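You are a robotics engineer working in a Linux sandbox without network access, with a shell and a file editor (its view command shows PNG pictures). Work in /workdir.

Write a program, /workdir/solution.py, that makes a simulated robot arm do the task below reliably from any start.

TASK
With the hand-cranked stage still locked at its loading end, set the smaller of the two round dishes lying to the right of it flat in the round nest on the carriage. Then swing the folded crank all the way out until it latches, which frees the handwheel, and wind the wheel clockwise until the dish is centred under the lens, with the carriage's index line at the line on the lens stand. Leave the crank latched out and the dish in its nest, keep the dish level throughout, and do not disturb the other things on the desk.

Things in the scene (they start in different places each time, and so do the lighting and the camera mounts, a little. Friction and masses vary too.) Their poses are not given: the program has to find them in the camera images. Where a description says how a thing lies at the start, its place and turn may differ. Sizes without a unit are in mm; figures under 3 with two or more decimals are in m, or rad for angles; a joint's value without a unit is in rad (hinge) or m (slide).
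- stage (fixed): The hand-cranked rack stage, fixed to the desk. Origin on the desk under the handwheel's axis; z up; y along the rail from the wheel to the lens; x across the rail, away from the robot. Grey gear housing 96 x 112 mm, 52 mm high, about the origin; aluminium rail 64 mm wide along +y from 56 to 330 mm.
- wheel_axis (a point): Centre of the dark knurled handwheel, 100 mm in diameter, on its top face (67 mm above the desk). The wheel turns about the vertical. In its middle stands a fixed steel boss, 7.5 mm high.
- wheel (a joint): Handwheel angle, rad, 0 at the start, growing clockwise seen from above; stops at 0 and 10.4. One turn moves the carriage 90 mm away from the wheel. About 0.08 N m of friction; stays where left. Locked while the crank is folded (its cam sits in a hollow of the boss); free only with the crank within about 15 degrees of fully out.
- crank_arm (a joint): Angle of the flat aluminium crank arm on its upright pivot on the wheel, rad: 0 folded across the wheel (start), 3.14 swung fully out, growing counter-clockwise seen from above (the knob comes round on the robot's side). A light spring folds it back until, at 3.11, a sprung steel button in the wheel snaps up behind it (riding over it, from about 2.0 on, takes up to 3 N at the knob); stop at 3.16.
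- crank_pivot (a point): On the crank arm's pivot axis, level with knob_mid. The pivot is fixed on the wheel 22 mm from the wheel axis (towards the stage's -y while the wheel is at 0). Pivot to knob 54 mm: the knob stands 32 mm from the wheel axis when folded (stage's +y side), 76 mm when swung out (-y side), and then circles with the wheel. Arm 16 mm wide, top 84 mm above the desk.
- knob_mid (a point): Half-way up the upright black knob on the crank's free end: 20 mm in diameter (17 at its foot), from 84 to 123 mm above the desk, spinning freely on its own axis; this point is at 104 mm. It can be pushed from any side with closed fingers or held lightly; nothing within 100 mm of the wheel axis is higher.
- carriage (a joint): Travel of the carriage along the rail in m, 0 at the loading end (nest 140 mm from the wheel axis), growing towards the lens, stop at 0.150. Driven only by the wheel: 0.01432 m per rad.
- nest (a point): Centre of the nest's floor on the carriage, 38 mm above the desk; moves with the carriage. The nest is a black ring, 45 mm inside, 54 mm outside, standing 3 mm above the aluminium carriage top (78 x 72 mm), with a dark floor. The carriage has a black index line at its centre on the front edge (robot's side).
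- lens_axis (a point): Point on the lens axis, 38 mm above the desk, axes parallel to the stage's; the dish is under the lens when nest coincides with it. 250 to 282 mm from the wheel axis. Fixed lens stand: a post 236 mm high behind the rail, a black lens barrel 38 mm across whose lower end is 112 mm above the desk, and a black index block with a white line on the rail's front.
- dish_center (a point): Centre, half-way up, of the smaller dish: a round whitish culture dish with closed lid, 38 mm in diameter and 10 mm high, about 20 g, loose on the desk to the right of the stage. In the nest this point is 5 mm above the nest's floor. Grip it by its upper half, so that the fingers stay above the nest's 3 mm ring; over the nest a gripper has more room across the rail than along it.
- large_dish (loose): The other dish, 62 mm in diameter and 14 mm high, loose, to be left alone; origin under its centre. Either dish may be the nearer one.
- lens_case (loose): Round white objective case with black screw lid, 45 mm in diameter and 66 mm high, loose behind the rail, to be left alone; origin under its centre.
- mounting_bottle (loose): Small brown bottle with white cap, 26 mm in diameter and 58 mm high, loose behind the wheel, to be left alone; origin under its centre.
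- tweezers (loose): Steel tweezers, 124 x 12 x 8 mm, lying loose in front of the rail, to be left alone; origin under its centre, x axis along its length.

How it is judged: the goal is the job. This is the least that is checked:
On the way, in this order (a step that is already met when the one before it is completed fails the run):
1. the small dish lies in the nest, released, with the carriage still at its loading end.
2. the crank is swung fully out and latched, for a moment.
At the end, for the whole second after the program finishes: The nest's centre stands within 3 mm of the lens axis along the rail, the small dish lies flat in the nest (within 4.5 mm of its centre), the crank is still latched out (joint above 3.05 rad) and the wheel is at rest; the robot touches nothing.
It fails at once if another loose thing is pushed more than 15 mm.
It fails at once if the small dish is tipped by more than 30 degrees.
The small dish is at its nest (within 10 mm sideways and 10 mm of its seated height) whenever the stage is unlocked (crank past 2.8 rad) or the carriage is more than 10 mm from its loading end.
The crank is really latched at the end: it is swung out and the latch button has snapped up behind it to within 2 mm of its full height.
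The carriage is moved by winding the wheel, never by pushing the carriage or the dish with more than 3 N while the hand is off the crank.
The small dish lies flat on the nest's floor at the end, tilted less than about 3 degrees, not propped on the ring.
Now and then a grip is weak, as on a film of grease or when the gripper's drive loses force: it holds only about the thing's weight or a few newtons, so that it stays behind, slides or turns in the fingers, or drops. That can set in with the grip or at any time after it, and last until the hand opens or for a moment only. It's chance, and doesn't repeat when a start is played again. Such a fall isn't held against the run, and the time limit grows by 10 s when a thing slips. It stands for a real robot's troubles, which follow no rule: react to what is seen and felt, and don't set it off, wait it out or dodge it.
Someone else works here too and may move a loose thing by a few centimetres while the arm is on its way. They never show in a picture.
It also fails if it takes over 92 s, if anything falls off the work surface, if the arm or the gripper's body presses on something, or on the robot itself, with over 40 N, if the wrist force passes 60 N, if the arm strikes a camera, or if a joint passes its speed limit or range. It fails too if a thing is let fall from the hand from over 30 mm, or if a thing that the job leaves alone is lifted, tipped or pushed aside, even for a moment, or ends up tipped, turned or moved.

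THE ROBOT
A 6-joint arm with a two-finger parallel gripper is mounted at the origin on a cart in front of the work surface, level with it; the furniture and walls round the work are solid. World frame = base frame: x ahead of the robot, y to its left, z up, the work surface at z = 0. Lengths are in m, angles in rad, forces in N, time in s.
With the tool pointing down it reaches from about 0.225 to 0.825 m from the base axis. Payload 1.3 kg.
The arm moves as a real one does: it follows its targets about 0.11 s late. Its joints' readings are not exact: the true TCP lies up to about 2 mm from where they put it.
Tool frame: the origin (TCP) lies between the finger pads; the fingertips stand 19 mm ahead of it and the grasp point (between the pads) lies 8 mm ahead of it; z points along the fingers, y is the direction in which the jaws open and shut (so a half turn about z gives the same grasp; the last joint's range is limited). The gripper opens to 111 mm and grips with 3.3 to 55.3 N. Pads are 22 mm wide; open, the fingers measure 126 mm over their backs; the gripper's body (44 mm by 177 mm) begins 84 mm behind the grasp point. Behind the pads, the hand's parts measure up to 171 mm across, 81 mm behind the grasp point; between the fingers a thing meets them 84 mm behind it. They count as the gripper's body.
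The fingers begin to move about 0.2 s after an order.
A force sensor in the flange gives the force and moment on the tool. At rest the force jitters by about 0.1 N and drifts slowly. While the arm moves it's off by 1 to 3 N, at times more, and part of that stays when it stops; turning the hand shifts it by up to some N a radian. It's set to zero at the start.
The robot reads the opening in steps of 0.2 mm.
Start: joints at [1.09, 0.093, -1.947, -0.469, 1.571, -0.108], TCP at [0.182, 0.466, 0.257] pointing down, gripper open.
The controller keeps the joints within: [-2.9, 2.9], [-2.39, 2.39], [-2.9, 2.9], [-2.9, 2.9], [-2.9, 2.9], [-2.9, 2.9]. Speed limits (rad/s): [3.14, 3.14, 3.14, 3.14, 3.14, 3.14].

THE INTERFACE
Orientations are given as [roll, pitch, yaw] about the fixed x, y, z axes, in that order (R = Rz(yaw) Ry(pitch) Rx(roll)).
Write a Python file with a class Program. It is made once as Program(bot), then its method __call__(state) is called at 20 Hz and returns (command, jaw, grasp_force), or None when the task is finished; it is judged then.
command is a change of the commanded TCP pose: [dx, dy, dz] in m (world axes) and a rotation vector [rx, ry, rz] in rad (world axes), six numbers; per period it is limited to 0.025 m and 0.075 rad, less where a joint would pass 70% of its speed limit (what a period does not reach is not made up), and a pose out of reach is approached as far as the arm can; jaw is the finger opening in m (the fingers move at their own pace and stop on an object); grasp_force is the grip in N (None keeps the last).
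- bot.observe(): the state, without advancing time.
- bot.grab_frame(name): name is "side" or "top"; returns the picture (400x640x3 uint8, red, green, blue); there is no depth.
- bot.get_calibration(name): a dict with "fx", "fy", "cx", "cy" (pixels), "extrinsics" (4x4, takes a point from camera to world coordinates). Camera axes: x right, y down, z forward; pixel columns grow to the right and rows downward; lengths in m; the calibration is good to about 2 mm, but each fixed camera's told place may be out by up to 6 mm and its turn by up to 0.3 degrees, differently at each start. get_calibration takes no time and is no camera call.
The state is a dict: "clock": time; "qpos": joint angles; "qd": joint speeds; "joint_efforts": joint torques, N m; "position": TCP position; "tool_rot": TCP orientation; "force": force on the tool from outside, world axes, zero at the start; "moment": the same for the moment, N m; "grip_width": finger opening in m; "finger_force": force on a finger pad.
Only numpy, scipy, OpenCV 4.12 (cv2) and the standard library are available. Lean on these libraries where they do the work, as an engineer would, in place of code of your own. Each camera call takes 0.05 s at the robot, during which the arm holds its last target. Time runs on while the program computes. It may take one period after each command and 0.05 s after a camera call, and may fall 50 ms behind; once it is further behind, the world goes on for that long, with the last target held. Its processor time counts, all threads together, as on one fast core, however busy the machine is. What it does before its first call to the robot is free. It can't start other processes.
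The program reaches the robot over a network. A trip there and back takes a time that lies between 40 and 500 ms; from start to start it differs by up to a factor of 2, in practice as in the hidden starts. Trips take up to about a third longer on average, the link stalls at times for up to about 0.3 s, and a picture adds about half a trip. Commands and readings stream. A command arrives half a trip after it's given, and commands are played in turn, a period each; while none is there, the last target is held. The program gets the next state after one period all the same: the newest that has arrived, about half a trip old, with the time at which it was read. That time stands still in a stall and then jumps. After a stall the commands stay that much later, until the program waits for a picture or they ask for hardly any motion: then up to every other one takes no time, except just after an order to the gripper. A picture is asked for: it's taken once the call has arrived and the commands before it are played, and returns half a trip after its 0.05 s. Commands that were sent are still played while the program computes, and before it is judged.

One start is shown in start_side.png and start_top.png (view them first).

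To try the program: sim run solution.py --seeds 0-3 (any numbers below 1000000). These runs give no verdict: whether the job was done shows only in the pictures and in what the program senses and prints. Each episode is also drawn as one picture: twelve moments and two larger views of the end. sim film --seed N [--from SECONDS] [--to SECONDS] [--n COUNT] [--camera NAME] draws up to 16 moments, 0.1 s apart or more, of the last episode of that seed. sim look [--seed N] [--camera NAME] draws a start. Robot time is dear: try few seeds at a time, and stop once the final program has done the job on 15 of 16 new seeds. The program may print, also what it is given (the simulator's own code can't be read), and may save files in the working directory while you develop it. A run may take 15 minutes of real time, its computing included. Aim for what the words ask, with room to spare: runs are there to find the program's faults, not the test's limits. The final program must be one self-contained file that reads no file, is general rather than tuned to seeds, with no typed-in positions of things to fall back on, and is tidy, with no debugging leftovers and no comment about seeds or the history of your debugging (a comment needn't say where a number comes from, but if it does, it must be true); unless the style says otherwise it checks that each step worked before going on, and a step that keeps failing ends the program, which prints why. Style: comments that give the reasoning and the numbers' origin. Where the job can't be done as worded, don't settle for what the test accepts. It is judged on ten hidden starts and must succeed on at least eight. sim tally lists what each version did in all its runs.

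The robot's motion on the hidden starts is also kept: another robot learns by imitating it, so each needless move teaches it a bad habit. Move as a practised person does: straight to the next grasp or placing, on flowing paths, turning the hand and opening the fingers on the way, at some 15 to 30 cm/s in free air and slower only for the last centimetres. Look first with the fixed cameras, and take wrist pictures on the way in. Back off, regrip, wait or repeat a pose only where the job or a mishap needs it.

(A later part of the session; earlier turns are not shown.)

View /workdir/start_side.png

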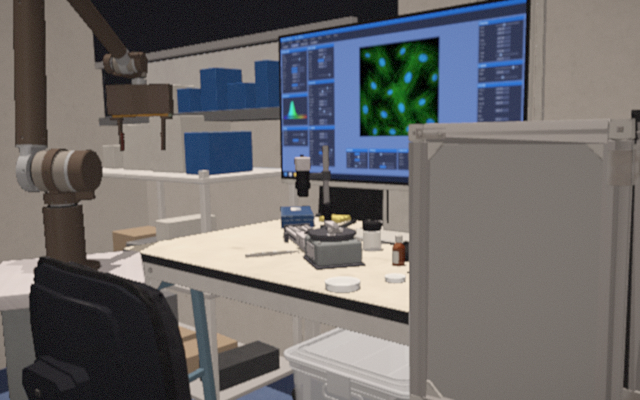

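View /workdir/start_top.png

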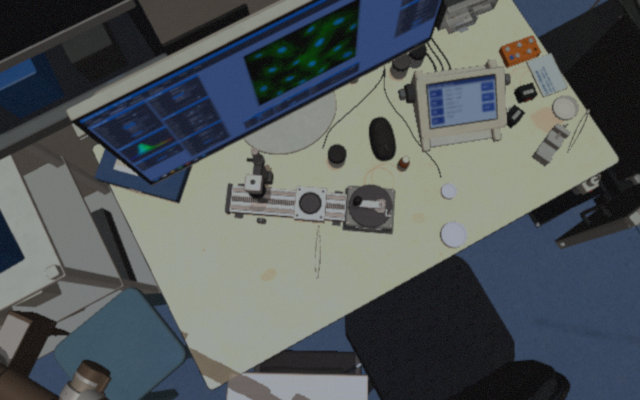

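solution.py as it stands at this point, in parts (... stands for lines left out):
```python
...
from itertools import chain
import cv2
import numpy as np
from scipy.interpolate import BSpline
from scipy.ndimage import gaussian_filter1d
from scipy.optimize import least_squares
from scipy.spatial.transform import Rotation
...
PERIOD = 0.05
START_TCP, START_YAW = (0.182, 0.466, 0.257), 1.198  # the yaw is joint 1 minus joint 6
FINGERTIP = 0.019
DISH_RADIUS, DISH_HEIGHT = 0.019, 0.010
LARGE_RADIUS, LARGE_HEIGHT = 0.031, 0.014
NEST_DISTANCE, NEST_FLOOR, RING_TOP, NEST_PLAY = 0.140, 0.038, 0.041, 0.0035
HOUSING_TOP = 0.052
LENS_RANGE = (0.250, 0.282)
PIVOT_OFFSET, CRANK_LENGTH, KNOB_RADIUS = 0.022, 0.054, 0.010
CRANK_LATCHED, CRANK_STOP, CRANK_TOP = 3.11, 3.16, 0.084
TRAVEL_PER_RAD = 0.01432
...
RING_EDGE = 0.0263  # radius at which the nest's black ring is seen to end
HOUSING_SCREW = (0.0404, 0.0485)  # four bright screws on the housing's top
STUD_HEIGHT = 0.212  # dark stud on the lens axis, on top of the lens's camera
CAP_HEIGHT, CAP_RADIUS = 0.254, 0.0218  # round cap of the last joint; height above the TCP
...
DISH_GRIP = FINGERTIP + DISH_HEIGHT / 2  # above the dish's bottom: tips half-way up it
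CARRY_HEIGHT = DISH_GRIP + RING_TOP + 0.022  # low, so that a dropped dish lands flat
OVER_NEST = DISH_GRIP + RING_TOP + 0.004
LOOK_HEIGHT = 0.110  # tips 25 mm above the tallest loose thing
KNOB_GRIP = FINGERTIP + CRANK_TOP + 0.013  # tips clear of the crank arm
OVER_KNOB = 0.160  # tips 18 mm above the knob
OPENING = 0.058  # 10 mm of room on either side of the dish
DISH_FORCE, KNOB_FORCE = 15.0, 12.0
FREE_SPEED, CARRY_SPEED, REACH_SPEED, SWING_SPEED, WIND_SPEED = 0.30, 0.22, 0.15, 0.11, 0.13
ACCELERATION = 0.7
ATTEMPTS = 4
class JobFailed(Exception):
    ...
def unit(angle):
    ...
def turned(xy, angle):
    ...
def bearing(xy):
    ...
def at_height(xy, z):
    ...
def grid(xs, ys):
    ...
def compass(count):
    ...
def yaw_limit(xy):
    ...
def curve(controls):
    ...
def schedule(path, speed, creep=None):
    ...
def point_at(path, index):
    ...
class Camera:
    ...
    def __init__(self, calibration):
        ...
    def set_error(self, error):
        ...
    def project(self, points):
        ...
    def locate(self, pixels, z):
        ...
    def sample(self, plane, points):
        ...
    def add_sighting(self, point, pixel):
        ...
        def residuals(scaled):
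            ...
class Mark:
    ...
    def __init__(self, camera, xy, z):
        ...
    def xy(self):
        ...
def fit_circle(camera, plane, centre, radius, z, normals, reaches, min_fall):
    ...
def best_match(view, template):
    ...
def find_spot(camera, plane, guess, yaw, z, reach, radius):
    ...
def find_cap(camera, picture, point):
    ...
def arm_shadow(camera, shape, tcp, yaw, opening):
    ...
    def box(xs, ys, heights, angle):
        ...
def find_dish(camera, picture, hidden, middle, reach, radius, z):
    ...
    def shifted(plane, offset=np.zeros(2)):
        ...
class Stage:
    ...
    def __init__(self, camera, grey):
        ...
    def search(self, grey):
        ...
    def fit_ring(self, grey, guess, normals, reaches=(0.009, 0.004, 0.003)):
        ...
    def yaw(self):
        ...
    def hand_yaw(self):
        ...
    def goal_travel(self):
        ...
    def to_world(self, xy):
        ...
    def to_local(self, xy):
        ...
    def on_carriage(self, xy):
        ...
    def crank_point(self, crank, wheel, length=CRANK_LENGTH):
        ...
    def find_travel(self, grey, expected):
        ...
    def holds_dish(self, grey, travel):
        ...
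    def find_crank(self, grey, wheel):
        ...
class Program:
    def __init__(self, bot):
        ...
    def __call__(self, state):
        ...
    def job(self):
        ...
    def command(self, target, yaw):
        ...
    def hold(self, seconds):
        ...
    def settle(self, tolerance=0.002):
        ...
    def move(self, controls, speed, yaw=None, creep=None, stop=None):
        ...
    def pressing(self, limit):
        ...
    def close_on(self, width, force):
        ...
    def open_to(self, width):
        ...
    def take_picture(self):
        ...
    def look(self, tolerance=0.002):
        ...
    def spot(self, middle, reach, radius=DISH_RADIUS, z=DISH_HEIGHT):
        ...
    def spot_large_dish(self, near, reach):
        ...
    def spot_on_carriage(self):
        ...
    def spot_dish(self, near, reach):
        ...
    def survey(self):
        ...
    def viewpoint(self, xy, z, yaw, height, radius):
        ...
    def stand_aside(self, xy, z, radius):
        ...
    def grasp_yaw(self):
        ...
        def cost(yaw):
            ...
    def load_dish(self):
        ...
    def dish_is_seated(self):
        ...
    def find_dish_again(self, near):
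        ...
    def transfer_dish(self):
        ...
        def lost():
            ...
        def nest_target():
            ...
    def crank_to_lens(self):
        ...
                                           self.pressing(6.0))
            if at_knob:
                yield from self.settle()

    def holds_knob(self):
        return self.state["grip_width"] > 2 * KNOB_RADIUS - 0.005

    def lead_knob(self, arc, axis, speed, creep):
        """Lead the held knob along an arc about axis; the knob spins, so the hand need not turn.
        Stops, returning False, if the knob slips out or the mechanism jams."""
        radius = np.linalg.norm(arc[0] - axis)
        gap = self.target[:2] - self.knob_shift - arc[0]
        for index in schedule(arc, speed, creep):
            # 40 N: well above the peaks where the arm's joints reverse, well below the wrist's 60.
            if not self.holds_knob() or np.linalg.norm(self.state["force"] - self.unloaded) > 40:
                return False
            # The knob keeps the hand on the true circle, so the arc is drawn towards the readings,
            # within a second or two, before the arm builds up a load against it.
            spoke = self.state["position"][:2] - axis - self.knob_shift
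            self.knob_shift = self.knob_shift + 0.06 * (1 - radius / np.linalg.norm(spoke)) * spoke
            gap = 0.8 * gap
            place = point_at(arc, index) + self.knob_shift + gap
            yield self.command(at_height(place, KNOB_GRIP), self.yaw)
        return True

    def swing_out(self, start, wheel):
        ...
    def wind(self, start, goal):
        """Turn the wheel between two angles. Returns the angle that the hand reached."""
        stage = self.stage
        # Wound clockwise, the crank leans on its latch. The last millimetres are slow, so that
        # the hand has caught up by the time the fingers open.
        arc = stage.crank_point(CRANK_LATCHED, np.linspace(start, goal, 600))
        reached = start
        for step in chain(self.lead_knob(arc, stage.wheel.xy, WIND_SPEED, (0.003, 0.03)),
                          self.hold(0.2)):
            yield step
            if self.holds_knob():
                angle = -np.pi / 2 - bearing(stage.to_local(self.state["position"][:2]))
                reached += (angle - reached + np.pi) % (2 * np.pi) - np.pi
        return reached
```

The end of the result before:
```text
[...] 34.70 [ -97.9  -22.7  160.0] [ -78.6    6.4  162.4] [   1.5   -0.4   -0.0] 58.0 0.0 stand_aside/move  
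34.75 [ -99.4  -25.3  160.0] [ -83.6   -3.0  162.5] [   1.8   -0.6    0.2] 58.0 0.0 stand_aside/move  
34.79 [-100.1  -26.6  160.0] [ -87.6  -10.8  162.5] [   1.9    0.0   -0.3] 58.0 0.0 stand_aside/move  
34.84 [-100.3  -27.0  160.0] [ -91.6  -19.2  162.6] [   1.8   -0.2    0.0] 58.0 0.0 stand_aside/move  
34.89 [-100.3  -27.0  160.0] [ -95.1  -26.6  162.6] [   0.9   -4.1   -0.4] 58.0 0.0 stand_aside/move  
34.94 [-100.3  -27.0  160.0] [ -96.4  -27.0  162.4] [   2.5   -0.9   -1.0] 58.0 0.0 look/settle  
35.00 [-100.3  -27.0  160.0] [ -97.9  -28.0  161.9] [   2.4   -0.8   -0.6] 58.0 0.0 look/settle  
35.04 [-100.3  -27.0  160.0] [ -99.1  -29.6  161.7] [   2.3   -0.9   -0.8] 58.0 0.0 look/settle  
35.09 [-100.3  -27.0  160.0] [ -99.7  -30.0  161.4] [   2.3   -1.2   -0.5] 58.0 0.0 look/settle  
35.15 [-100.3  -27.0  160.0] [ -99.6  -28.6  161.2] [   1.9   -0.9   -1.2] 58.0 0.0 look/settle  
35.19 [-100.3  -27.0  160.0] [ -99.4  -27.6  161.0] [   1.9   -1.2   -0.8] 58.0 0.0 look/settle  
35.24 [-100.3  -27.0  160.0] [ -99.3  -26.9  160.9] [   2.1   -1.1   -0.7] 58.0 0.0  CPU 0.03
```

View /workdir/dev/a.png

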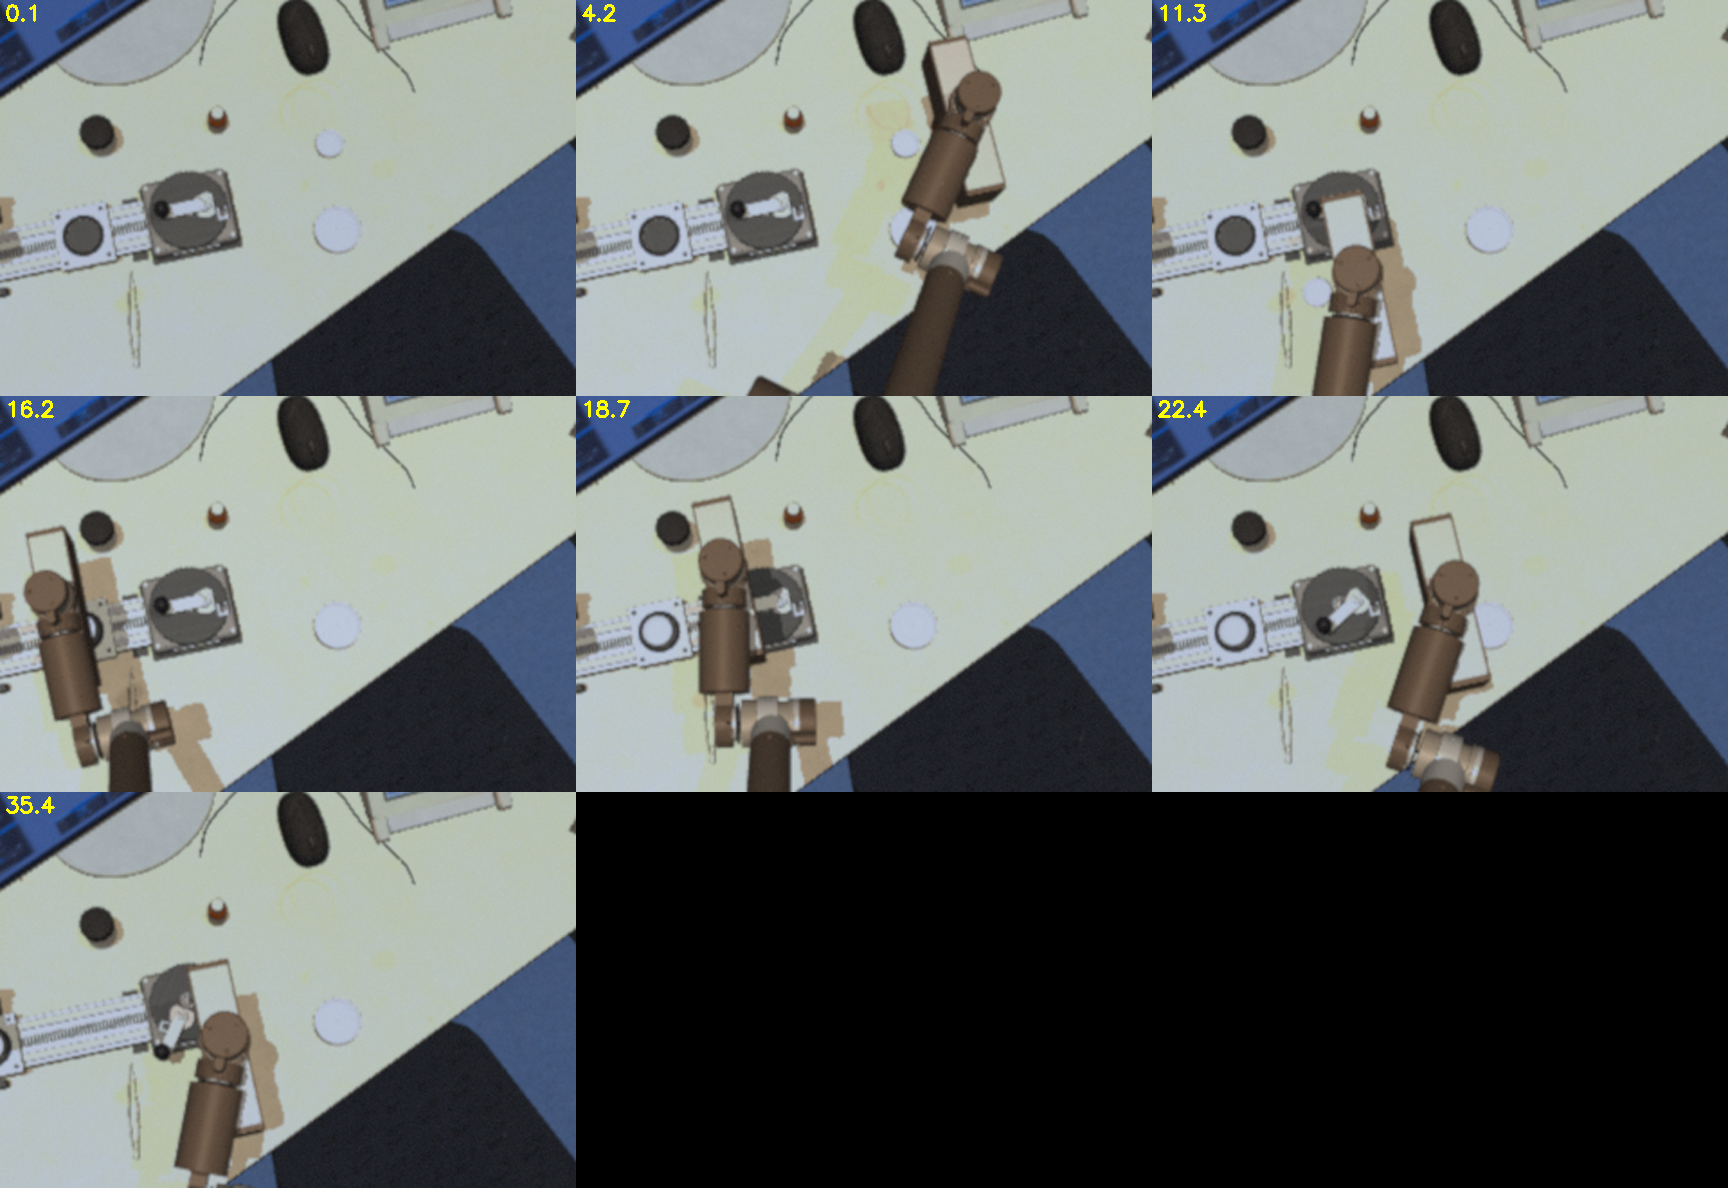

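```bash
cd /workdir; python3 - <<'E'
s=open('solution.py').read()
def rep(a,b):
    global s
    assert s.count(a)==1,(s.count(a),a); s=s.replace(a,b)
rep('''        # Wound clockwise, the crank leans on its latch. The last millimetres are slow, so that
        # the hand has caught up by the time the fingers open.
''','''        # Wound clockwise, the crank leans on its latch. The hand has to catch up before it lets
        # go: 2 mm at the knob are 0.4 mm at the carriage.
''')
rep('''chain(self.lead_knob(arc, stage.wheel.xy, WIND_SPEED, (0.003, 0.03)),
                          self.hold(0.2)):''','''chain(self.lead_knob(arc, stage.wheel.xy, WIND_SPEED), self.settle()):''')
rep("def lead_knob(self, arc, axis, speed, creep):","def lead_knob(self, arc, axis, speed, creep=None):")
open('solution.py','w').write(s)
E
cat solution.py; awk 'length>100{print FILENAME": "FNR}' solution.py
```

```text
"""Set the small dish in the stage's nest, latch the crank out and wind the dish under the lens.

Everything is located in the top camera. Its told pose may be about 10 mm out at the desk, while
the nest leaves the dish only 3.5 mm of play, so every picture that shows the wrist's round cap
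is also used to correct the camera's pose against the arm's own readings.

The job is written as generators that yield one motion command per control period.
"""
from itertools import chain

import cv2
import numpy as np
from scipy.interpolate import BSpline
from scipy.ndimage import gaussian_filter1d
from scipy.optimize import least_squares
from scipy.spatial.transform import Rotation

# From the task description (m, rad, s).
PERIOD = 0.05
START_TCP, START_YAW = (0.182, 0.466, 0.257), 1.198  # the yaw is joint 1 minus joint 6
FINGERTIP = 0.019
DISH_RADIUS, DISH_HEIGHT = 0.019, 0.010
LARGE_RADIUS, LARGE_HEIGHT = 0.031, 0.014
NEST_DISTANCE, NEST_FLOOR, RING_TOP, NEST_PLAY = 0.140, 0.038, 0.041, 0.0035
HOUSING_TOP = 0.052
LENS_RANGE = (0.250, 0.282)
PIVOT_OFFSET, CRANK_LENGTH, KNOB_RADIUS = 0.022, 0.054, 0.010
CRANK_LATCHED, CRANK_STOP, CRANK_TOP = 3.11, 3.16, 0.084
TRAVEL_PER_RAD = 0.01432

# Measured in camera pictures (m).
RING_EDGE = 0.0263  # radius at which the nest's black ring is seen to end
HOUSING_SCREW = (0.0404, 0.0485)  # four bright screws on the housing's top
STUD_HEIGHT = 0.212  # dark stud on the lens axis, on top of the lens's camera
CAP_HEIGHT, CAP_RADIUS = 0.254, 0.0218  # round cap of the last joint; height above the TCP

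# Heights of the TCP (m).
DISH_GRIP = FINGERTIP + DISH_HEIGHT / 2  # above the dish's bottom: tips half-way up it
CARRY_HEIGHT = DISH_GRIP + RING_TOP + 0.022  # low, so that a dropped dish lands flat
OVER_NEST = DISH_GRIP + RING_TOP + 0.004
LOOK_HEIGHT = 0.110  # tips 25 mm above the tallest loose thing
KNOB_GRIP = FINGERTIP + CRANK_TOP + 0.013  # tips clear of the crank arm
OVER_KNOB = 0.160  # tips 18 mm above the knob

OPENING = 0.058  # 10 mm of room on either side of the dish
DISH_FORCE, KNOB_FORCE = 15.0, 12.0
FREE_SPEED, CARRY_SPEED, REACH_SPEED, SWING_SPEED, WIND_SPEED = 0.30, 0.22, 0.15, 0.11, 0.13
ACCELERATION = 0.7
ATTEMPTS = 4


class JobFailed(Exception):
    """A step failed for good; the message says why."""


# ---------------------------------------------------------------------------- geometry

def unit(angle):
    return np.stack([np.cos(angle), np.sin(angle)], axis=-1)


def turned(xy, angle):
    c, s = np.cos(angle), np.sin(angle)
    return np.asarray(xy) @ np.array([[c, s], [-s, c]])


def bearing(xy):
    return np.arctan2(xy[1], xy[0])


def at_height(xy, z):
    xy = np.asarray(xy, float)
    return np.concatenate([xy, np.broadcast_to(z, xy.shape[:-1])[..., None]], axis=-1)


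def grid(xs, ys):
    return np.stack(np.meshgrid(xs, ys, indexing="ij"), axis=-1)


def compass(count):
    return unit(np.linspace(0, 2 * np.pi, count, endpoint=False))


def yaw_limit(xy):
    """Largest tool yaw at xy. The last joint stands at joint 1 minus the yaw and ends at -2.9;
    joint 1 is up to 0.15 rad short of the hand's bearing."""
    return bearing(xy) + 2.65


def curve(controls):
    """Smooth path from the first to the last control point that rounds off those between."""
    degree = min(2, len(controls) - 1)
    knots = np.r_[[0] * degree, np.linspace(0, 1, len(controls) - degree + 1), [1] * degree]
    return BSpline(knots, np.array(controls), degree)(np.linspace(0, 1, 400))


def schedule(path, speed, creep=None):
    """Fractional indices into the path, one per period, from rest to rest within the speed and
    acceleration limits. creep = (length, speed) slows the last stretch."""
    steps = np.maximum(np.linalg.norm(np.diff(path, axis=0), axis=1), 1e-9)
    s = np.r_[0, np.cumsum(steps)]
    tangent = np.gradient(path, s, axis=0)
    bend = np.linalg.norm(np.gradient(tangent, s, axis=0), axis=1)
    square = np.minimum(speed ** 2, ACCELERATION / np.maximum(bend, 1e-6))
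    if creep:
        square[s > s[-1] - creep[0]] = creep[1] ** 2
    square[[0, -1]] = 0
    ramp = 2 * ACCELERATION * s
    square = np.minimum.accumulate(square - ramp) + ramp
    square = np.minimum.accumulate((square + ramp)[::-1])[::-1] - ramp
    v = np.sqrt(np.maximum(square, 1e-10))
    t = np.r_[0, np.cumsum(2 * steps / (v[1:] + v[:-1]))]
    travelled = np.interp(np.arange(0, t[-1] + 2 * PERIOD, PERIOD), t, s)
    travelled = np.convolve(np.r_[0, travelled, s[-1]], [0.25, 0.5, 0.25], "valid")
    return np.interp(travelled, s, np.arange(len(path)))


def point_at(path, index):
    return np.array([np.interp(index, np.arange(len(path)), axis) for axis in path.T])


# ------------------------------------------------------------------------------ vision

class Camera:
    """Pinhole camera whose told pose is corrected from sightings of known points."""

    def __init__(self, calibration):
        self.focal = np.array([calibration["fx"], calibration["fy"]])
        self.centre = np.array([calibration["cx"], calibration["cy"]])
        self.told = np.array(calibration["extrinsics"])
        self.sightings = []
        self.set_error(np.zeros(6))

    def set_error(self, error):
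        self.place = self.told[:3, 3] + error[:3]
        self.axes = Rotation.from_rotvec(error[3:]).as_matrix() @ self.told[:3, :3]

    def project(self, points):
        local = (points - self.place) @ self.axes
        return local[..., :2] / local[..., 2:] * self.focal + self.centre

    def locate(self, pixels, z):
        """Where the pixels' rays meet height z."""
        rays = at_height((pixels - self.centre) / self.focal, 1.0) @ self.axes.T
        return self.place[:2] + rays[..., :2] * (z - self.place[2]) / rays[..., 2:]

    def sample(self, plane, points):
        """Values of a one-channel picture at a 2-D array of world points."""
        pixels = self.project(points).astype(np.float32)
        return cv2.remap(plane, pixels, None, cv2.INTER_CUBIC, borderMode=cv2.BORDER_REPLICATE)

    def add_sighting(self, point, pixel):
        """Refit the pose. The priors are half the stated worst errors (6 mm, 0.3 degrees);
        a sighting is trusted to a quarter of a pixel."""
        self.sightings.append((point, pixel))
        points, pixels = (np.array(column) for column in zip(*self.sightings))
        spread = np.array([0.003] * 3 + [np.radians(0.15)] * 3)

        def residuals(scaled):
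            self.set_error(scaled * spread)
            return np.append((self.project(points) - pixels).ravel() / 0.25, scaled)

        self.set_error(least_squares(residuals, np.zeros(6), method="lm").x * spread)


class Mark:
    """A point of known height, kept as its pixel so that it follows the camera's corrections."""

    def __init__(self, camera, xy, z):
        self.camera, self.z = camera, z
        self.pixel = camera.project(at_height(xy, z))

    @property
    def xy(self):
        return self.camera.locate(self.pixel, self.z)


def fit_circle(camera, plane, centre, radius, z, normals, reaches, min_fall):
    """Shift a circle, bright inside, onto the steepest fall along each of its normals, searching
    within each reach in turn. Returns the centre and the share of normals with an edge (a fall
    of min_fall levels per mm) within 1.2 mm, half a pixel, of the circle."""
    step = 0.00025
    for reach in reaches:
        offsets = np.arange(-reach, reach + step / 2, step)
        rays = centre + normals[:, None] * (radius + offsets)[:, None]
        falls = -gaussian_filter1d(camera.sample(plane, at_height(rays, z)), 2.5, axis=1,
                                   order=1, mode="nearest") * (0.001 / step)
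        edge_mm, fall = 1000 * offsets[falls.argmax(axis=1)], falls.max(axis=1)
        weight = np.clip(fall / (3 * min_fall), 0.0, 1.0)
        shift_mm = least_squares(lambda shift: weight * (normals @ shift - edge_mm), np.zeros(2),
                                 loss="cauchy", f_scale=0.8).x
        centre = centre + shift_mm / 1000
    return centre, np.mean((np.abs(normals @ shift_mm - edge_mm) < 1.2) & (fall > min_fall))


def best_match(view, template):
    """Peak of the normalised correlation and its index. A floor of 5 grey levels on the view's
    deviation keeps blank areas from matching by chance."""
    template = (template - template.mean()).astype(np.float32)
    ones = np.ones_like(template)
    total = cv2.matchTemplate(view, ones, cv2.TM_CCORR)
    scatter = cv2.matchTemplate(view * view, ones, cv2.TM_CCORR) - total ** 2 / ones.size
    score = cv2.matchTemplate(view, template, cv2.TM_CCORR) / (
        np.linalg.norm(template) * np.sqrt(np.maximum(scatter, 0) + 25.0 * ones.size))
    return score.max(), np.array(np.unravel_index(score.argmax(), score.shape))


def find_spot(camera, plane, guess, yaw, z, reach, radius):
    """Score and place of a small bright spot within reach (across, along the rail) of guess."""
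    step = 0.0004
    half = round(2.2 * radius / step)
    cells = np.round(np.array(reach) / step).astype(int)
    span = np.arange(-half, half + 1) * step
    disc = np.linalg.norm(grid(span, span), axis=-1) < radius
    template = cv2.GaussianBlur(disc.astype(np.float32), (0, 0), 0.0015 / step)
    area = grid(*(np.arange(-n - half, n + half + 1) * step for n in cells))
    view = camera.sample(plane, at_height(guess + turned(area, yaw), z))
    score, index = best_match(view, template)
    return score, guess + turned((index - cells) * step, yaw)


def find_cap(camera, picture, point):
    """Pixel of the wrist's cap, which the arm's readings put at point, or None."""
    colour = cv2.getRectSubPix(picture, (5, 5), tuple(camera.project(point))).mean(axis=(0, 1))
    likeness = -np.linalg.norm(picture - colour, axis=2).astype(np.float32)
    # On the side towards the base the cap merges with the forearm, which has the same colour.
    normals = unit(bearing(point) + np.linspace(-2.0, 2.0, 50))
    span = np.arange(-0.016, 0.0161, 0.001)
    centres = point[:2] + grid(span, span).reshape(-1, 1, 2)
    inside, outside = (camera.sample(likeness, at_height(centres + radius * normals, point[2]))
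                       for radius in (CAP_RADIUS - 0.002, CAP_RADIUS + 0.002))
    guess = centres[np.tanh((inside - outside) / 30).sum(axis=1).argmax(), 0]
    centre, share = fit_circle(camera, likeness, guess, CAP_RADIUS, point[2], normals,
                               (0.003, 0.002), 2.0)
    return camera.project(at_height(centre, point[2])) if share > 0.6 else None


def arm_shadow(camera, shape, tcp, yaw, opening):
    """Picture that is 1 where the hand and wrist hide the scene from the camera."""
    def box(xs, ys, heights, angle):
        corners = tcp[:2] + turned(grid(xs, ys).reshape(-1, 2), angle)
        return np.vstack([at_height(corners, tcp[2] + h) for h in heights])

    parts = [box((-0.024, 0.024), (-0.092, 0.092), (0.070, 0.167), yaw),
             box((-0.170, 0.024), (-0.028, 0.028), (0.190, 0.215), bearing(tcp)),
             box((-0.024, 0.024), (-0.024, 0.024), (0.165, CAP_HEIGHT), bearing(tcp))]
    for side in (-1, 1):
        parts.append(box((-0.013, 0.013), side * (opening / 2 + np.array([-0.002, 0.012])),
                         (-FINGERTIP, 0.075), yaw))
    hidden = np.zeros(shape[:2], np.float32)
    for part in parts:
        cv2.fillConvexPoly(hidden, cv2.convexHull(camera.project(part).round().astype(np.int32)), 1)
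    return hidden


def find_dish(camera, picture, hidden, middle, reach, radius, z):
    """Centre of a lid of the given radius within reach of middle, or None.

    Under bright light a lid is hardly lighter than the cream desk, but it is never less blue,
    and its side shows as a dark rim. So candidates are ranked by how much of their visible
    outline has blue falling straight outwards, however faintly, round a mostly flat inside."""
    blue = cv2.GaussianBlur(picture[..., 2], (0, 0), 0.5)
    step = 0.00125
    pad, cells = round((radius + 0.004) / step), round(reach / step)
    span = np.arange(-cells - pad, cells + pad + 1) * step
    area = middle + grid(span, span)
    view, red = (camera.sample(plane, at_height(area, z)) for plane in (blue, picture[..., 0]))
    clear = (camera.sample(hidden, at_height(area, z)) < 0.3).astype(np.float32)
    slope_x, slope_y = np.gradient(view, step * 1000)
    slope = np.hypot(slope_x, slope_y) + 1e-6
    # Only the crest of an edge votes, and fully only if steeper than the desk's stains.
    strength = clear * (slope / np.maximum(cv2.dilate(slope, np.ones((3, 3))), 2.0)) ** 2
    downhill_x, downhill_y = -slope_x / slope, -slope_y / slope

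    def shifted(plane, offset=np.zeros(2)):
        i, j = pad + np.round(offset / step).astype(int)
        return plane[i:i + 2 * cells + 1, j:j + 2 * cells + 1]

    directions = compass(32).astype(np.float32)
    votes = seen = 0
    for normal in directions:
        rim = (radius - 0.0005) * normal
        cosine = shifted(downhill_x, rim) * normal[0] + shifted(downhill_y, rim) * normal[1]
        votes = votes + shifted(strength, rim) * np.maximum(8 * cosine - 7, 0)
        seen = seen + shifted(clear, rim)
    inner = 2 * round(0.55 * radius / step) + 1
    roughness = shifted(cv2.blur(clear * (slope > 2.0), (inner, inner)))
    # The side wall that faces the camera is at least 15 levels darker than the lid; no stain is.
    facing = unit(bearing(camera.place[:2] - middle) + np.linspace(-1.1, 1.1, 9))
    wall = np.mean([np.clip((shifted(red, (radius - 0.004) * normal)
                             - shifted(red, (radius + 0.001) * normal)) / 15, 0, 1)
                    for normal in facing], axis=0)
    # The empty nest's floor is a disc with a dark rim too, but far darker than desk and rail.
    light = shifted(cv2.blur(view, (inner, inner))) > 0.7 * np.percentile(view, 85)
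    score = votes / np.maximum(seen, 0.7 * len(directions)) * (1 - roughness) * wall * light

    # Lids score 0.28 to 0.8, depending on the light; other things up to 0.16.
    if score.max() < 0.2:
        return None
    i, j = np.unravel_index(score.argmax(), score.shape)
    guess, normals = area[pad + i, pad + j], compass(64)
    rim = at_height(guess + (radius + 0.002) * normals[None], z)
    normals = normals[camera.sample(hidden, rim)[0] < 0.3]
    if len(normals) < 32:
        return None
    return fit_circle(camera, blue, guess, radius, z, normals, (0.0035, 0.0025), 0.6)[0]


class Stage:
    """The stage as found in the first picture, and measurements of its moving parts."""

    def __init__(self, camera, grey):
        self.camera = camera
        origin, yaw = self.search(grey)
        nest, share = self.fit_ring(grey, origin + turned((0, NEST_DISTANCE), yaw), compass(72))
        if share < 0.7:
            raise JobFailed("the stage's nest was not found")
        # With the nest known, only the yaw is left: turn the housing about the nest until its
        # four screws fall on small bright spots.
        spots = cv2.GaussianBlur(cv2.morphologyEx(grey, cv2.MORPH_TOPHAT, np.ones((5, 5))), (0, 0), 0.7)
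< truncated lines 321-560 >
...lf.take_picture()
        self.stage = Stage(self.camera, self.grey)
        right_of_stage = self.stage.to_world((0.0, -0.23))
        self.spot_large_dish(right_of_stage, 0.19)
        self.dish = self.spot(right_of_stage, 0.19)
        if self.dish is None:
            raise JobFailed("the small dish was not found")
        # The dishes and their shadows are left out, as they are looked for anew before a grasp.
        edges = np.argwhere(cv2.Canny(self.grey.astype(np.uint8), 90, 140))[:, ::-1]
        clutter = self.camera.locate(edges, 0.0)
        for dish, radius in ((self.dish, DISH_RADIUS), (self.large_dish, LARGE_RADIUS)):
            if dish:
                clutter = clutter[np.linalg.norm(clutter - dish.xy, axis=1) > radius + 0.015]
        self.clutter = Mark(self.camera, clutter, 0.0)

    def viewpoint(self, xy, z, yaw, height, radius):
        """The TCP place nearest to xy, at the given height, from which a circle round xy is in
        the camera's view. The camera is left of the forearm, so the hand stays short and right."""
        away = unit(bearing(xy) - np.radians(115))
        rim = at_height(xy + radius * compass(24)[None], z)
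        for distance in np.arange(0.02, 0.2, 0.005):
            tcp = at_height(xy + distance * away, height)
            hidden = arm_shadow(self.camera, self.picture.shape, tcp, yaw, self.jaw)
            if self.camera.sample(hidden, rim).mean() < 0.05:
                break
        return tcp

    def stand_aside(self, xy, z, radius):
        """Rise above everything near and move to where a circle round xy is in view."""
        view = self.viewpoint(xy, z, self.yaw, OVER_KNOB, radius)
        rise = [at_height(self.target[:2], height) for height in (OVER_KNOB - 0.005, OVER_KNOB)
                if height > self.target[2] + 0.004]
        yield from self.move(rise + [view], CARRY_SPEED, min(self.yaw, yaw_limit(view)))

    # The dish

    def grasp_yaw(self):
        """The yaw nearest to that at the nest at which the fingers come down on bare desk."""
        wanted, dish = self.stage.hand_yaw, self.dish.xy
        if self.stage.on_carriage(dish):
            return wanted
        things = self.clutter.xy - dish
        if self.large_dish:
            things = np.vstack([things, self.large_dish.xy + LARGE_RADIUS * compass(80) - dish])
        things = things[np.linalg.norm(things, axis=1) < 0.07]

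        def cost(yaw):
            along_pads, along_jaw = np.abs(turned(things, -yaw)).T
            hits = (along_pads < 0.016) & (along_jaw < OPENING / 2 + 0.014)
            # At the desk the hand's body (44 x 177 mm) is lower than the top of the knob.
            knob = np.abs(turned(self.stage.crank_point(0.0, 0.0) - dish, -yaw))
            return hits.sum() + 1000 * np.all(knob < (0.045, 0.11)) + 0.3 * abs(yaw - wanted)

        yaws = wanted + np.radians(np.arange(-130, 91, 10))
        return min(yaws[yaws < yaw_limit(dish)], key=cost)

    def load_dish(self):
        """Leaves the dish seated in the nest and the open fingers round the folded knob."""
        stage = self.stage
        self.jaw = OPENING
        yaw = self.grasp_yaw()
        view = self.viewpoint(self.dish.xy, DISH_HEIGHT, yaw, LOOK_HEIGHT, DISH_RADIUS + 0.004)
        # Stay high and in front of the rail until past the lens stand, and above the knob.
        ends = stage.to_local(np.array([view[:2], self.target[:2]]))
        abeam_lens, abeam_wheel = (np.interp(y, ends[:, 1], ends[:, 0]) for y in (0.24, -0.02))
        yield from self.move([at_height(stage.to_world((min(abeam_lens, -0.14), 0.24)), 0.25),
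                              at_height(stage.to_world((abeam_wheel, -0.02)), 0.185), view],
                             FREE_SPEED, yaw)
        yield from self.find_dish_again(self.dish.xy)

        for attempt in range(1, ATTEMPTS + 1):
            trouble = yield from self.transfer_dish()
            yield from self.open_to(OPENING)
            if trouble:
                self.dish = None
            else:
                # Straight on to the knob, which slides in between the open fingers. From there
                # the camera sees the nest.
                knob = at_height(stage.crank_point(0.0, 0.0), KNOB_GRIP)
                yield from self.move([at_height(self.target[:2], KNOB_GRIP), knob], CARRY_SPEED)
                yield from self.look()
                if self.dish_is_seated():
                    return
                trouble = "the dish is not seated in the nest"
            if attempt == ATTEMPTS:
                raise JobFailed(f"{trouble}, after {ATTEMPTS} attempts")
            print(f"Trying again: {trouble}.")
            if self.dish is None:
                yield from self.stand_aside(self.last_place, DISH_HEIGHT, 0.05)
                yield from self.find_dish_again(self.last_place)

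    def dish_is_seated(self):
        """A dish propped on the ring would be further from the nest's centre than its play."""
        self.dish = self.spot_on_carriage()
        if self.dish is None:
            return False
        offset = turned(self.dish.xy - self.stage.nest.xy, -self.stage.yaw)
        if np.linalg.norm(offset) < NEST_PLAY - 0.0005:
            return True
        # The jaws centre the dish across the rail, so a near miss that way would come again.
        if np.linalg.norm(offset) < 0.008:
            self.miss += offset[0]
        return False

    def find_dish_again(self, near):
        """Look for the dish, which may have been moved; stand further aside if it is hidden."""
        for reach, clear in ((0.08, 0.07), (0.14, 0.13), (0.25, None)):
            yield from self.look()
            self.dish = self.spot_dish(near, reach)
            if self.dish:
                return
            if clear:
                yield from self.stand_aside(near, DISH_HEIGHT, clear)
        raise JobFailed("the small dish is lost from sight")

    def transfer_dish(self):
        """Grip the dish and set it down in the nest. Returns what went wrong, if anything."""
        stage, dish = self.stage, self.dish
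        self.last_place = dish.xy
        support = (NEST_FLOOR + RING_TOP) / 2 if stage.on_carriage(dish.xy) else 0.0
        grasp = at_height(dish.xy, support + DISH_GRIP)
        # Sink on the way, unless the way leads over the wheel.
        way = stage.to_local(np.linspace(self.target[:2], dish.xy, 20))
        shares = (1.0, 0.95) if np.linalg.norm(way, axis=1).min() < 0.10 else (0.7,)
        controls = [at_height(dish.xy, share * self.target[2]) for share in shares]
        blocked = self.pressing(6.0)
        arrived = yield from self.move(controls + [grasp + (0, 0, 0.012), grasp], REACH_SPEED,
                                       self.grasp_yaw(), (0.010, 0.04), blocked)
        yield from self.hold(0.15)
        if not arrived or blocked():
            return "the fingers came down on something"
        if not (yield from self.close_on(2 * DISH_RADIUS, DISH_FORCE)):
            return "the fingers missed the dish"
        gripped_at, gripped_yaw = self.state["position"], self.yaw
        gripped_width = self.state["grip_width"]

        def lost():
            """Whether the fingers have closed further. Notes where the dish was last held."""
            narrowing = gripped_width - self.state["grip_width"]
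            if abs(narrowing) < 0.001:
                self.last_place = self.state["position"][:2]
            return narrowing > 0.004

        def nest_target():
            # Closing centres the dish between the jaws, but leaves its offset along the pads.
            offset = (dish.xy - gripped_at[:2]) @ unit(gripped_yaw)
            return stage.nest.xy - turned((self.miss, offset), stage.yaw)

        # Low and round the front of the housing, with the fingers some 20 mm from the wheel.
        x, y = stage.to_local(dish.xy)
        front = min(x, -0.105)
        corners = [(front, -0.09)] if y < -0.11 or (y < 0 and x > -0.08) else []
        corners += [(front, 0.10)] if y < 0.08 else []
        way = [dish.xy] + [stage.to_world(corner) for corner in corners] + [nest_target()]
        controls = [at_height(xy, CARRY_HEIGHT) for xy in way]
        # The carry ends straight downwards. The elbow sticks as it reverses into a descent, which
        # takes the hand up to 4 mm outwards; that has to be over before the dish meets the ring.
        controls += [at_height(way[-1], z) for z in (CARRY_HEIGHT - 0.005, OVER_NEST)]
        yield from self.move(controls, CARRY_SPEED, stage.hand_yaw, stop=lost)
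        if not lost():
            yield from self.look(tolerance=0.0012)
        if lost():
            return "the dish slipped from the fingers"
        if not self.camera.sightings:
            raise JobFailed("the wrist was not recognised, so the camera cannot be corrected")

        seat = at_height(nest_target(), gripped_at[2] - support + NEST_FLOOR)
        touched = self.pressing(1.5)
        # Slowly, as the hand runs on for about 0.25 s after a touch is felt.
        yield from self.move([seat + (0, 0, 0.006), seat - (0, 0, 0.0005)], 0.012,
                             stop=lambda: touched() or lost())
        return None

    # The crank

    def crank_to_lens(self):
        """Starts with the open fingers round the folded knob, ends with the hand clear of it."""
        stage = self.stage
        crank = wheel = 0.0
        latched, at_knob = False, True
        for attempt in range(1, ATTEMPTS + 1):
            self.knob_shift, self.unloaded = np.zeros(2), self.state["force"]
            if at_knob and (yield from self.close_on(2 * KNOB_RADIUS, KNOB_FORCE)):
                if not latched:
                    latched = yield from self.swing_out(crank, wheel)
                if latched:
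                    wheel = yield from self.wind(wheel, stage.goal_travel / TRAVEL_PER_RAD)

            # Let go and check. An unlatched crank may have sprung back to anywhere on its arc.
            yield from self.open_to(OPENING)
            if latched:
                yield from self.stand_aside(stage.crank_point(np.pi, wheel), CRANK_TOP, 0.03)
            else:
                pivot = stage.crank_point(0.0, wheel, length=0.0)
                yield from self.stand_aside(pivot, CRANK_TOP, CRANK_LENGTH + 2 * KNOB_RADIUS)
            yield from self.look()
            travel = stage.find_travel(self.grey, wheel * TRAVEL_PER_RAD)
            if travel is None:
                raise JobFailed("the carriage is lost from sight")
            wheel = travel / TRAVEL_PER_RAD if latched or travel > 0.002 else 0.0
            crank = stage.find_crank(self.grey, wheel)
            if crank is None:
                raise JobFailed("the crank is lost from sight")
            latched = latched and crank > CRANK_LATCHED - 0.2
            error = travel - stage.goal_travel
            # Half of the 3 mm allowed; the rest is left for the error of the measurement.
            if latched and abs(error) < 0.0015:
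                if not stage.holds_dish(self.grey, travel):
                    raise JobFailed("the dish has left the nest")
                print(f"Done: the nest is {1000 * error:+.1f} mm from the lens axis.")
                return

            trouble = "the carriage is not at the lens" if latched else "the crank is not latched"
            if attempt == ATTEMPTS:
                raise JobFailed(f"{trouble}, after {ATTEMPTS} attempts")
            print(f"Trying again: {trouble}.")
            knob = stage.crank_point(CRANK_LATCHED if latched else crank, wheel)
            way = [at_height(knob, z) for z in (OVER_KNOB, OVER_KNOB - 0.005, KNOB_GRIP)]
            # Slowly past the knob's top, in case the spring has moved it under a finger.
            at_knob = yield from self.move(way, REACH_SPEED, stage.hand_yaw, (0.032, 0.04),
                                           self.pressing(6.0))
            if at_knob:
                yield from self.settle()

    def holds_knob(self):
        return self.state["grip_width"] > 2 * KNOB_RADIUS - 0.005

    def lead_knob(self, arc, axis, speed, creep=None):
        """Lead the held knob along an arc about axis; the knob spins, so the hand need not turn.
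        Stops, returning False, if the knob slips out or the mechanism jams."""
        radius = np.linalg.norm(arc[0] - axis)
        gap = self.target[:2] - self.knob_shift - arc[0]
        for index in schedule(arc, speed, creep):
            # 40 N: well above the peaks where the arm's joints reverse, well below the wrist's 60.
            if not self.holds_knob() or np.linalg.norm(self.state["force"] - self.unloaded) > 40:
                return False
            # The knob keeps the hand on the true circle, so the arc is drawn towards the readings,
            # within a second or two, before the arm builds up a load against it.
            spoke = self.state["position"][:2] - axis - self.knob_shift
            self.knob_shift = self.knob_shift + 0.06 * (1 - radius / np.linalg.norm(spoke)) * spoke
            gap = 0.8 * gap
            place = point_at(arc, index) + self.knob_shift + gap
            yield self.command(at_height(place, KNOB_GRIP), self.yaw)
        return True

    def swing_out(self, start, wheel):
        """Swing the crank until its stop, just past the latch, is felt. Returns whether it was."""
        stage = self.stage
        arc = stage.crank_point(np.linspace(min(start, CRANK_LATCHED), CRANK_STOP, 300), wheel)
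        pivot = stage.crank_point(0.0, wheel, length=0.0)
        if not (yield from self.lead_knob(arc, pivot, SWING_SPEED, (0.006, 0.025))):
            return False
        # The hand lags some 4 mm behind, so it is still riding over the latch's button, which
        # takes 3 N at most. Creep on at 6 mm/s until the stop has added 4 N to that.
        onward = at_height(unit(stage.yaw - wheel), 0.0)
        riding = self.state["force"]
        for _ in range(35):
            if not self.holds_knob():
                break
            if (riding - self.state["force"]) @ onward > 4.0:
                return True
            yield self.command(self.target + 0.0003 * onward, self.yaw)
        return False

    def wind(self, start, goal):
        """Turn the wheel between two angles. Returns the angle that the hand reached."""
        stage = self.stage
        # Wound clockwise, the crank leans on its latch. The hand has to catch up before it lets
        # go: 2 mm at the knob are 0.4 mm at the carriage.
        arc = stage.crank_point(CRANK_LATCHED, np.linspace(start, goal, 600))
        reached = start
        for step in chain(self.lead_knob(arc, stage.wheel.xy, WIND_SPEED), self.settle()):
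            yield step
            if self.holds_knob():
                angle = -np.pi / 2 - bearing(stage.to_local(self.state["position"][:2]))
                reached += (angle - reached + np.pi) % (2 * np.pi) - np.pi
        return reached
solution.py: 320
solution.py: 396
```

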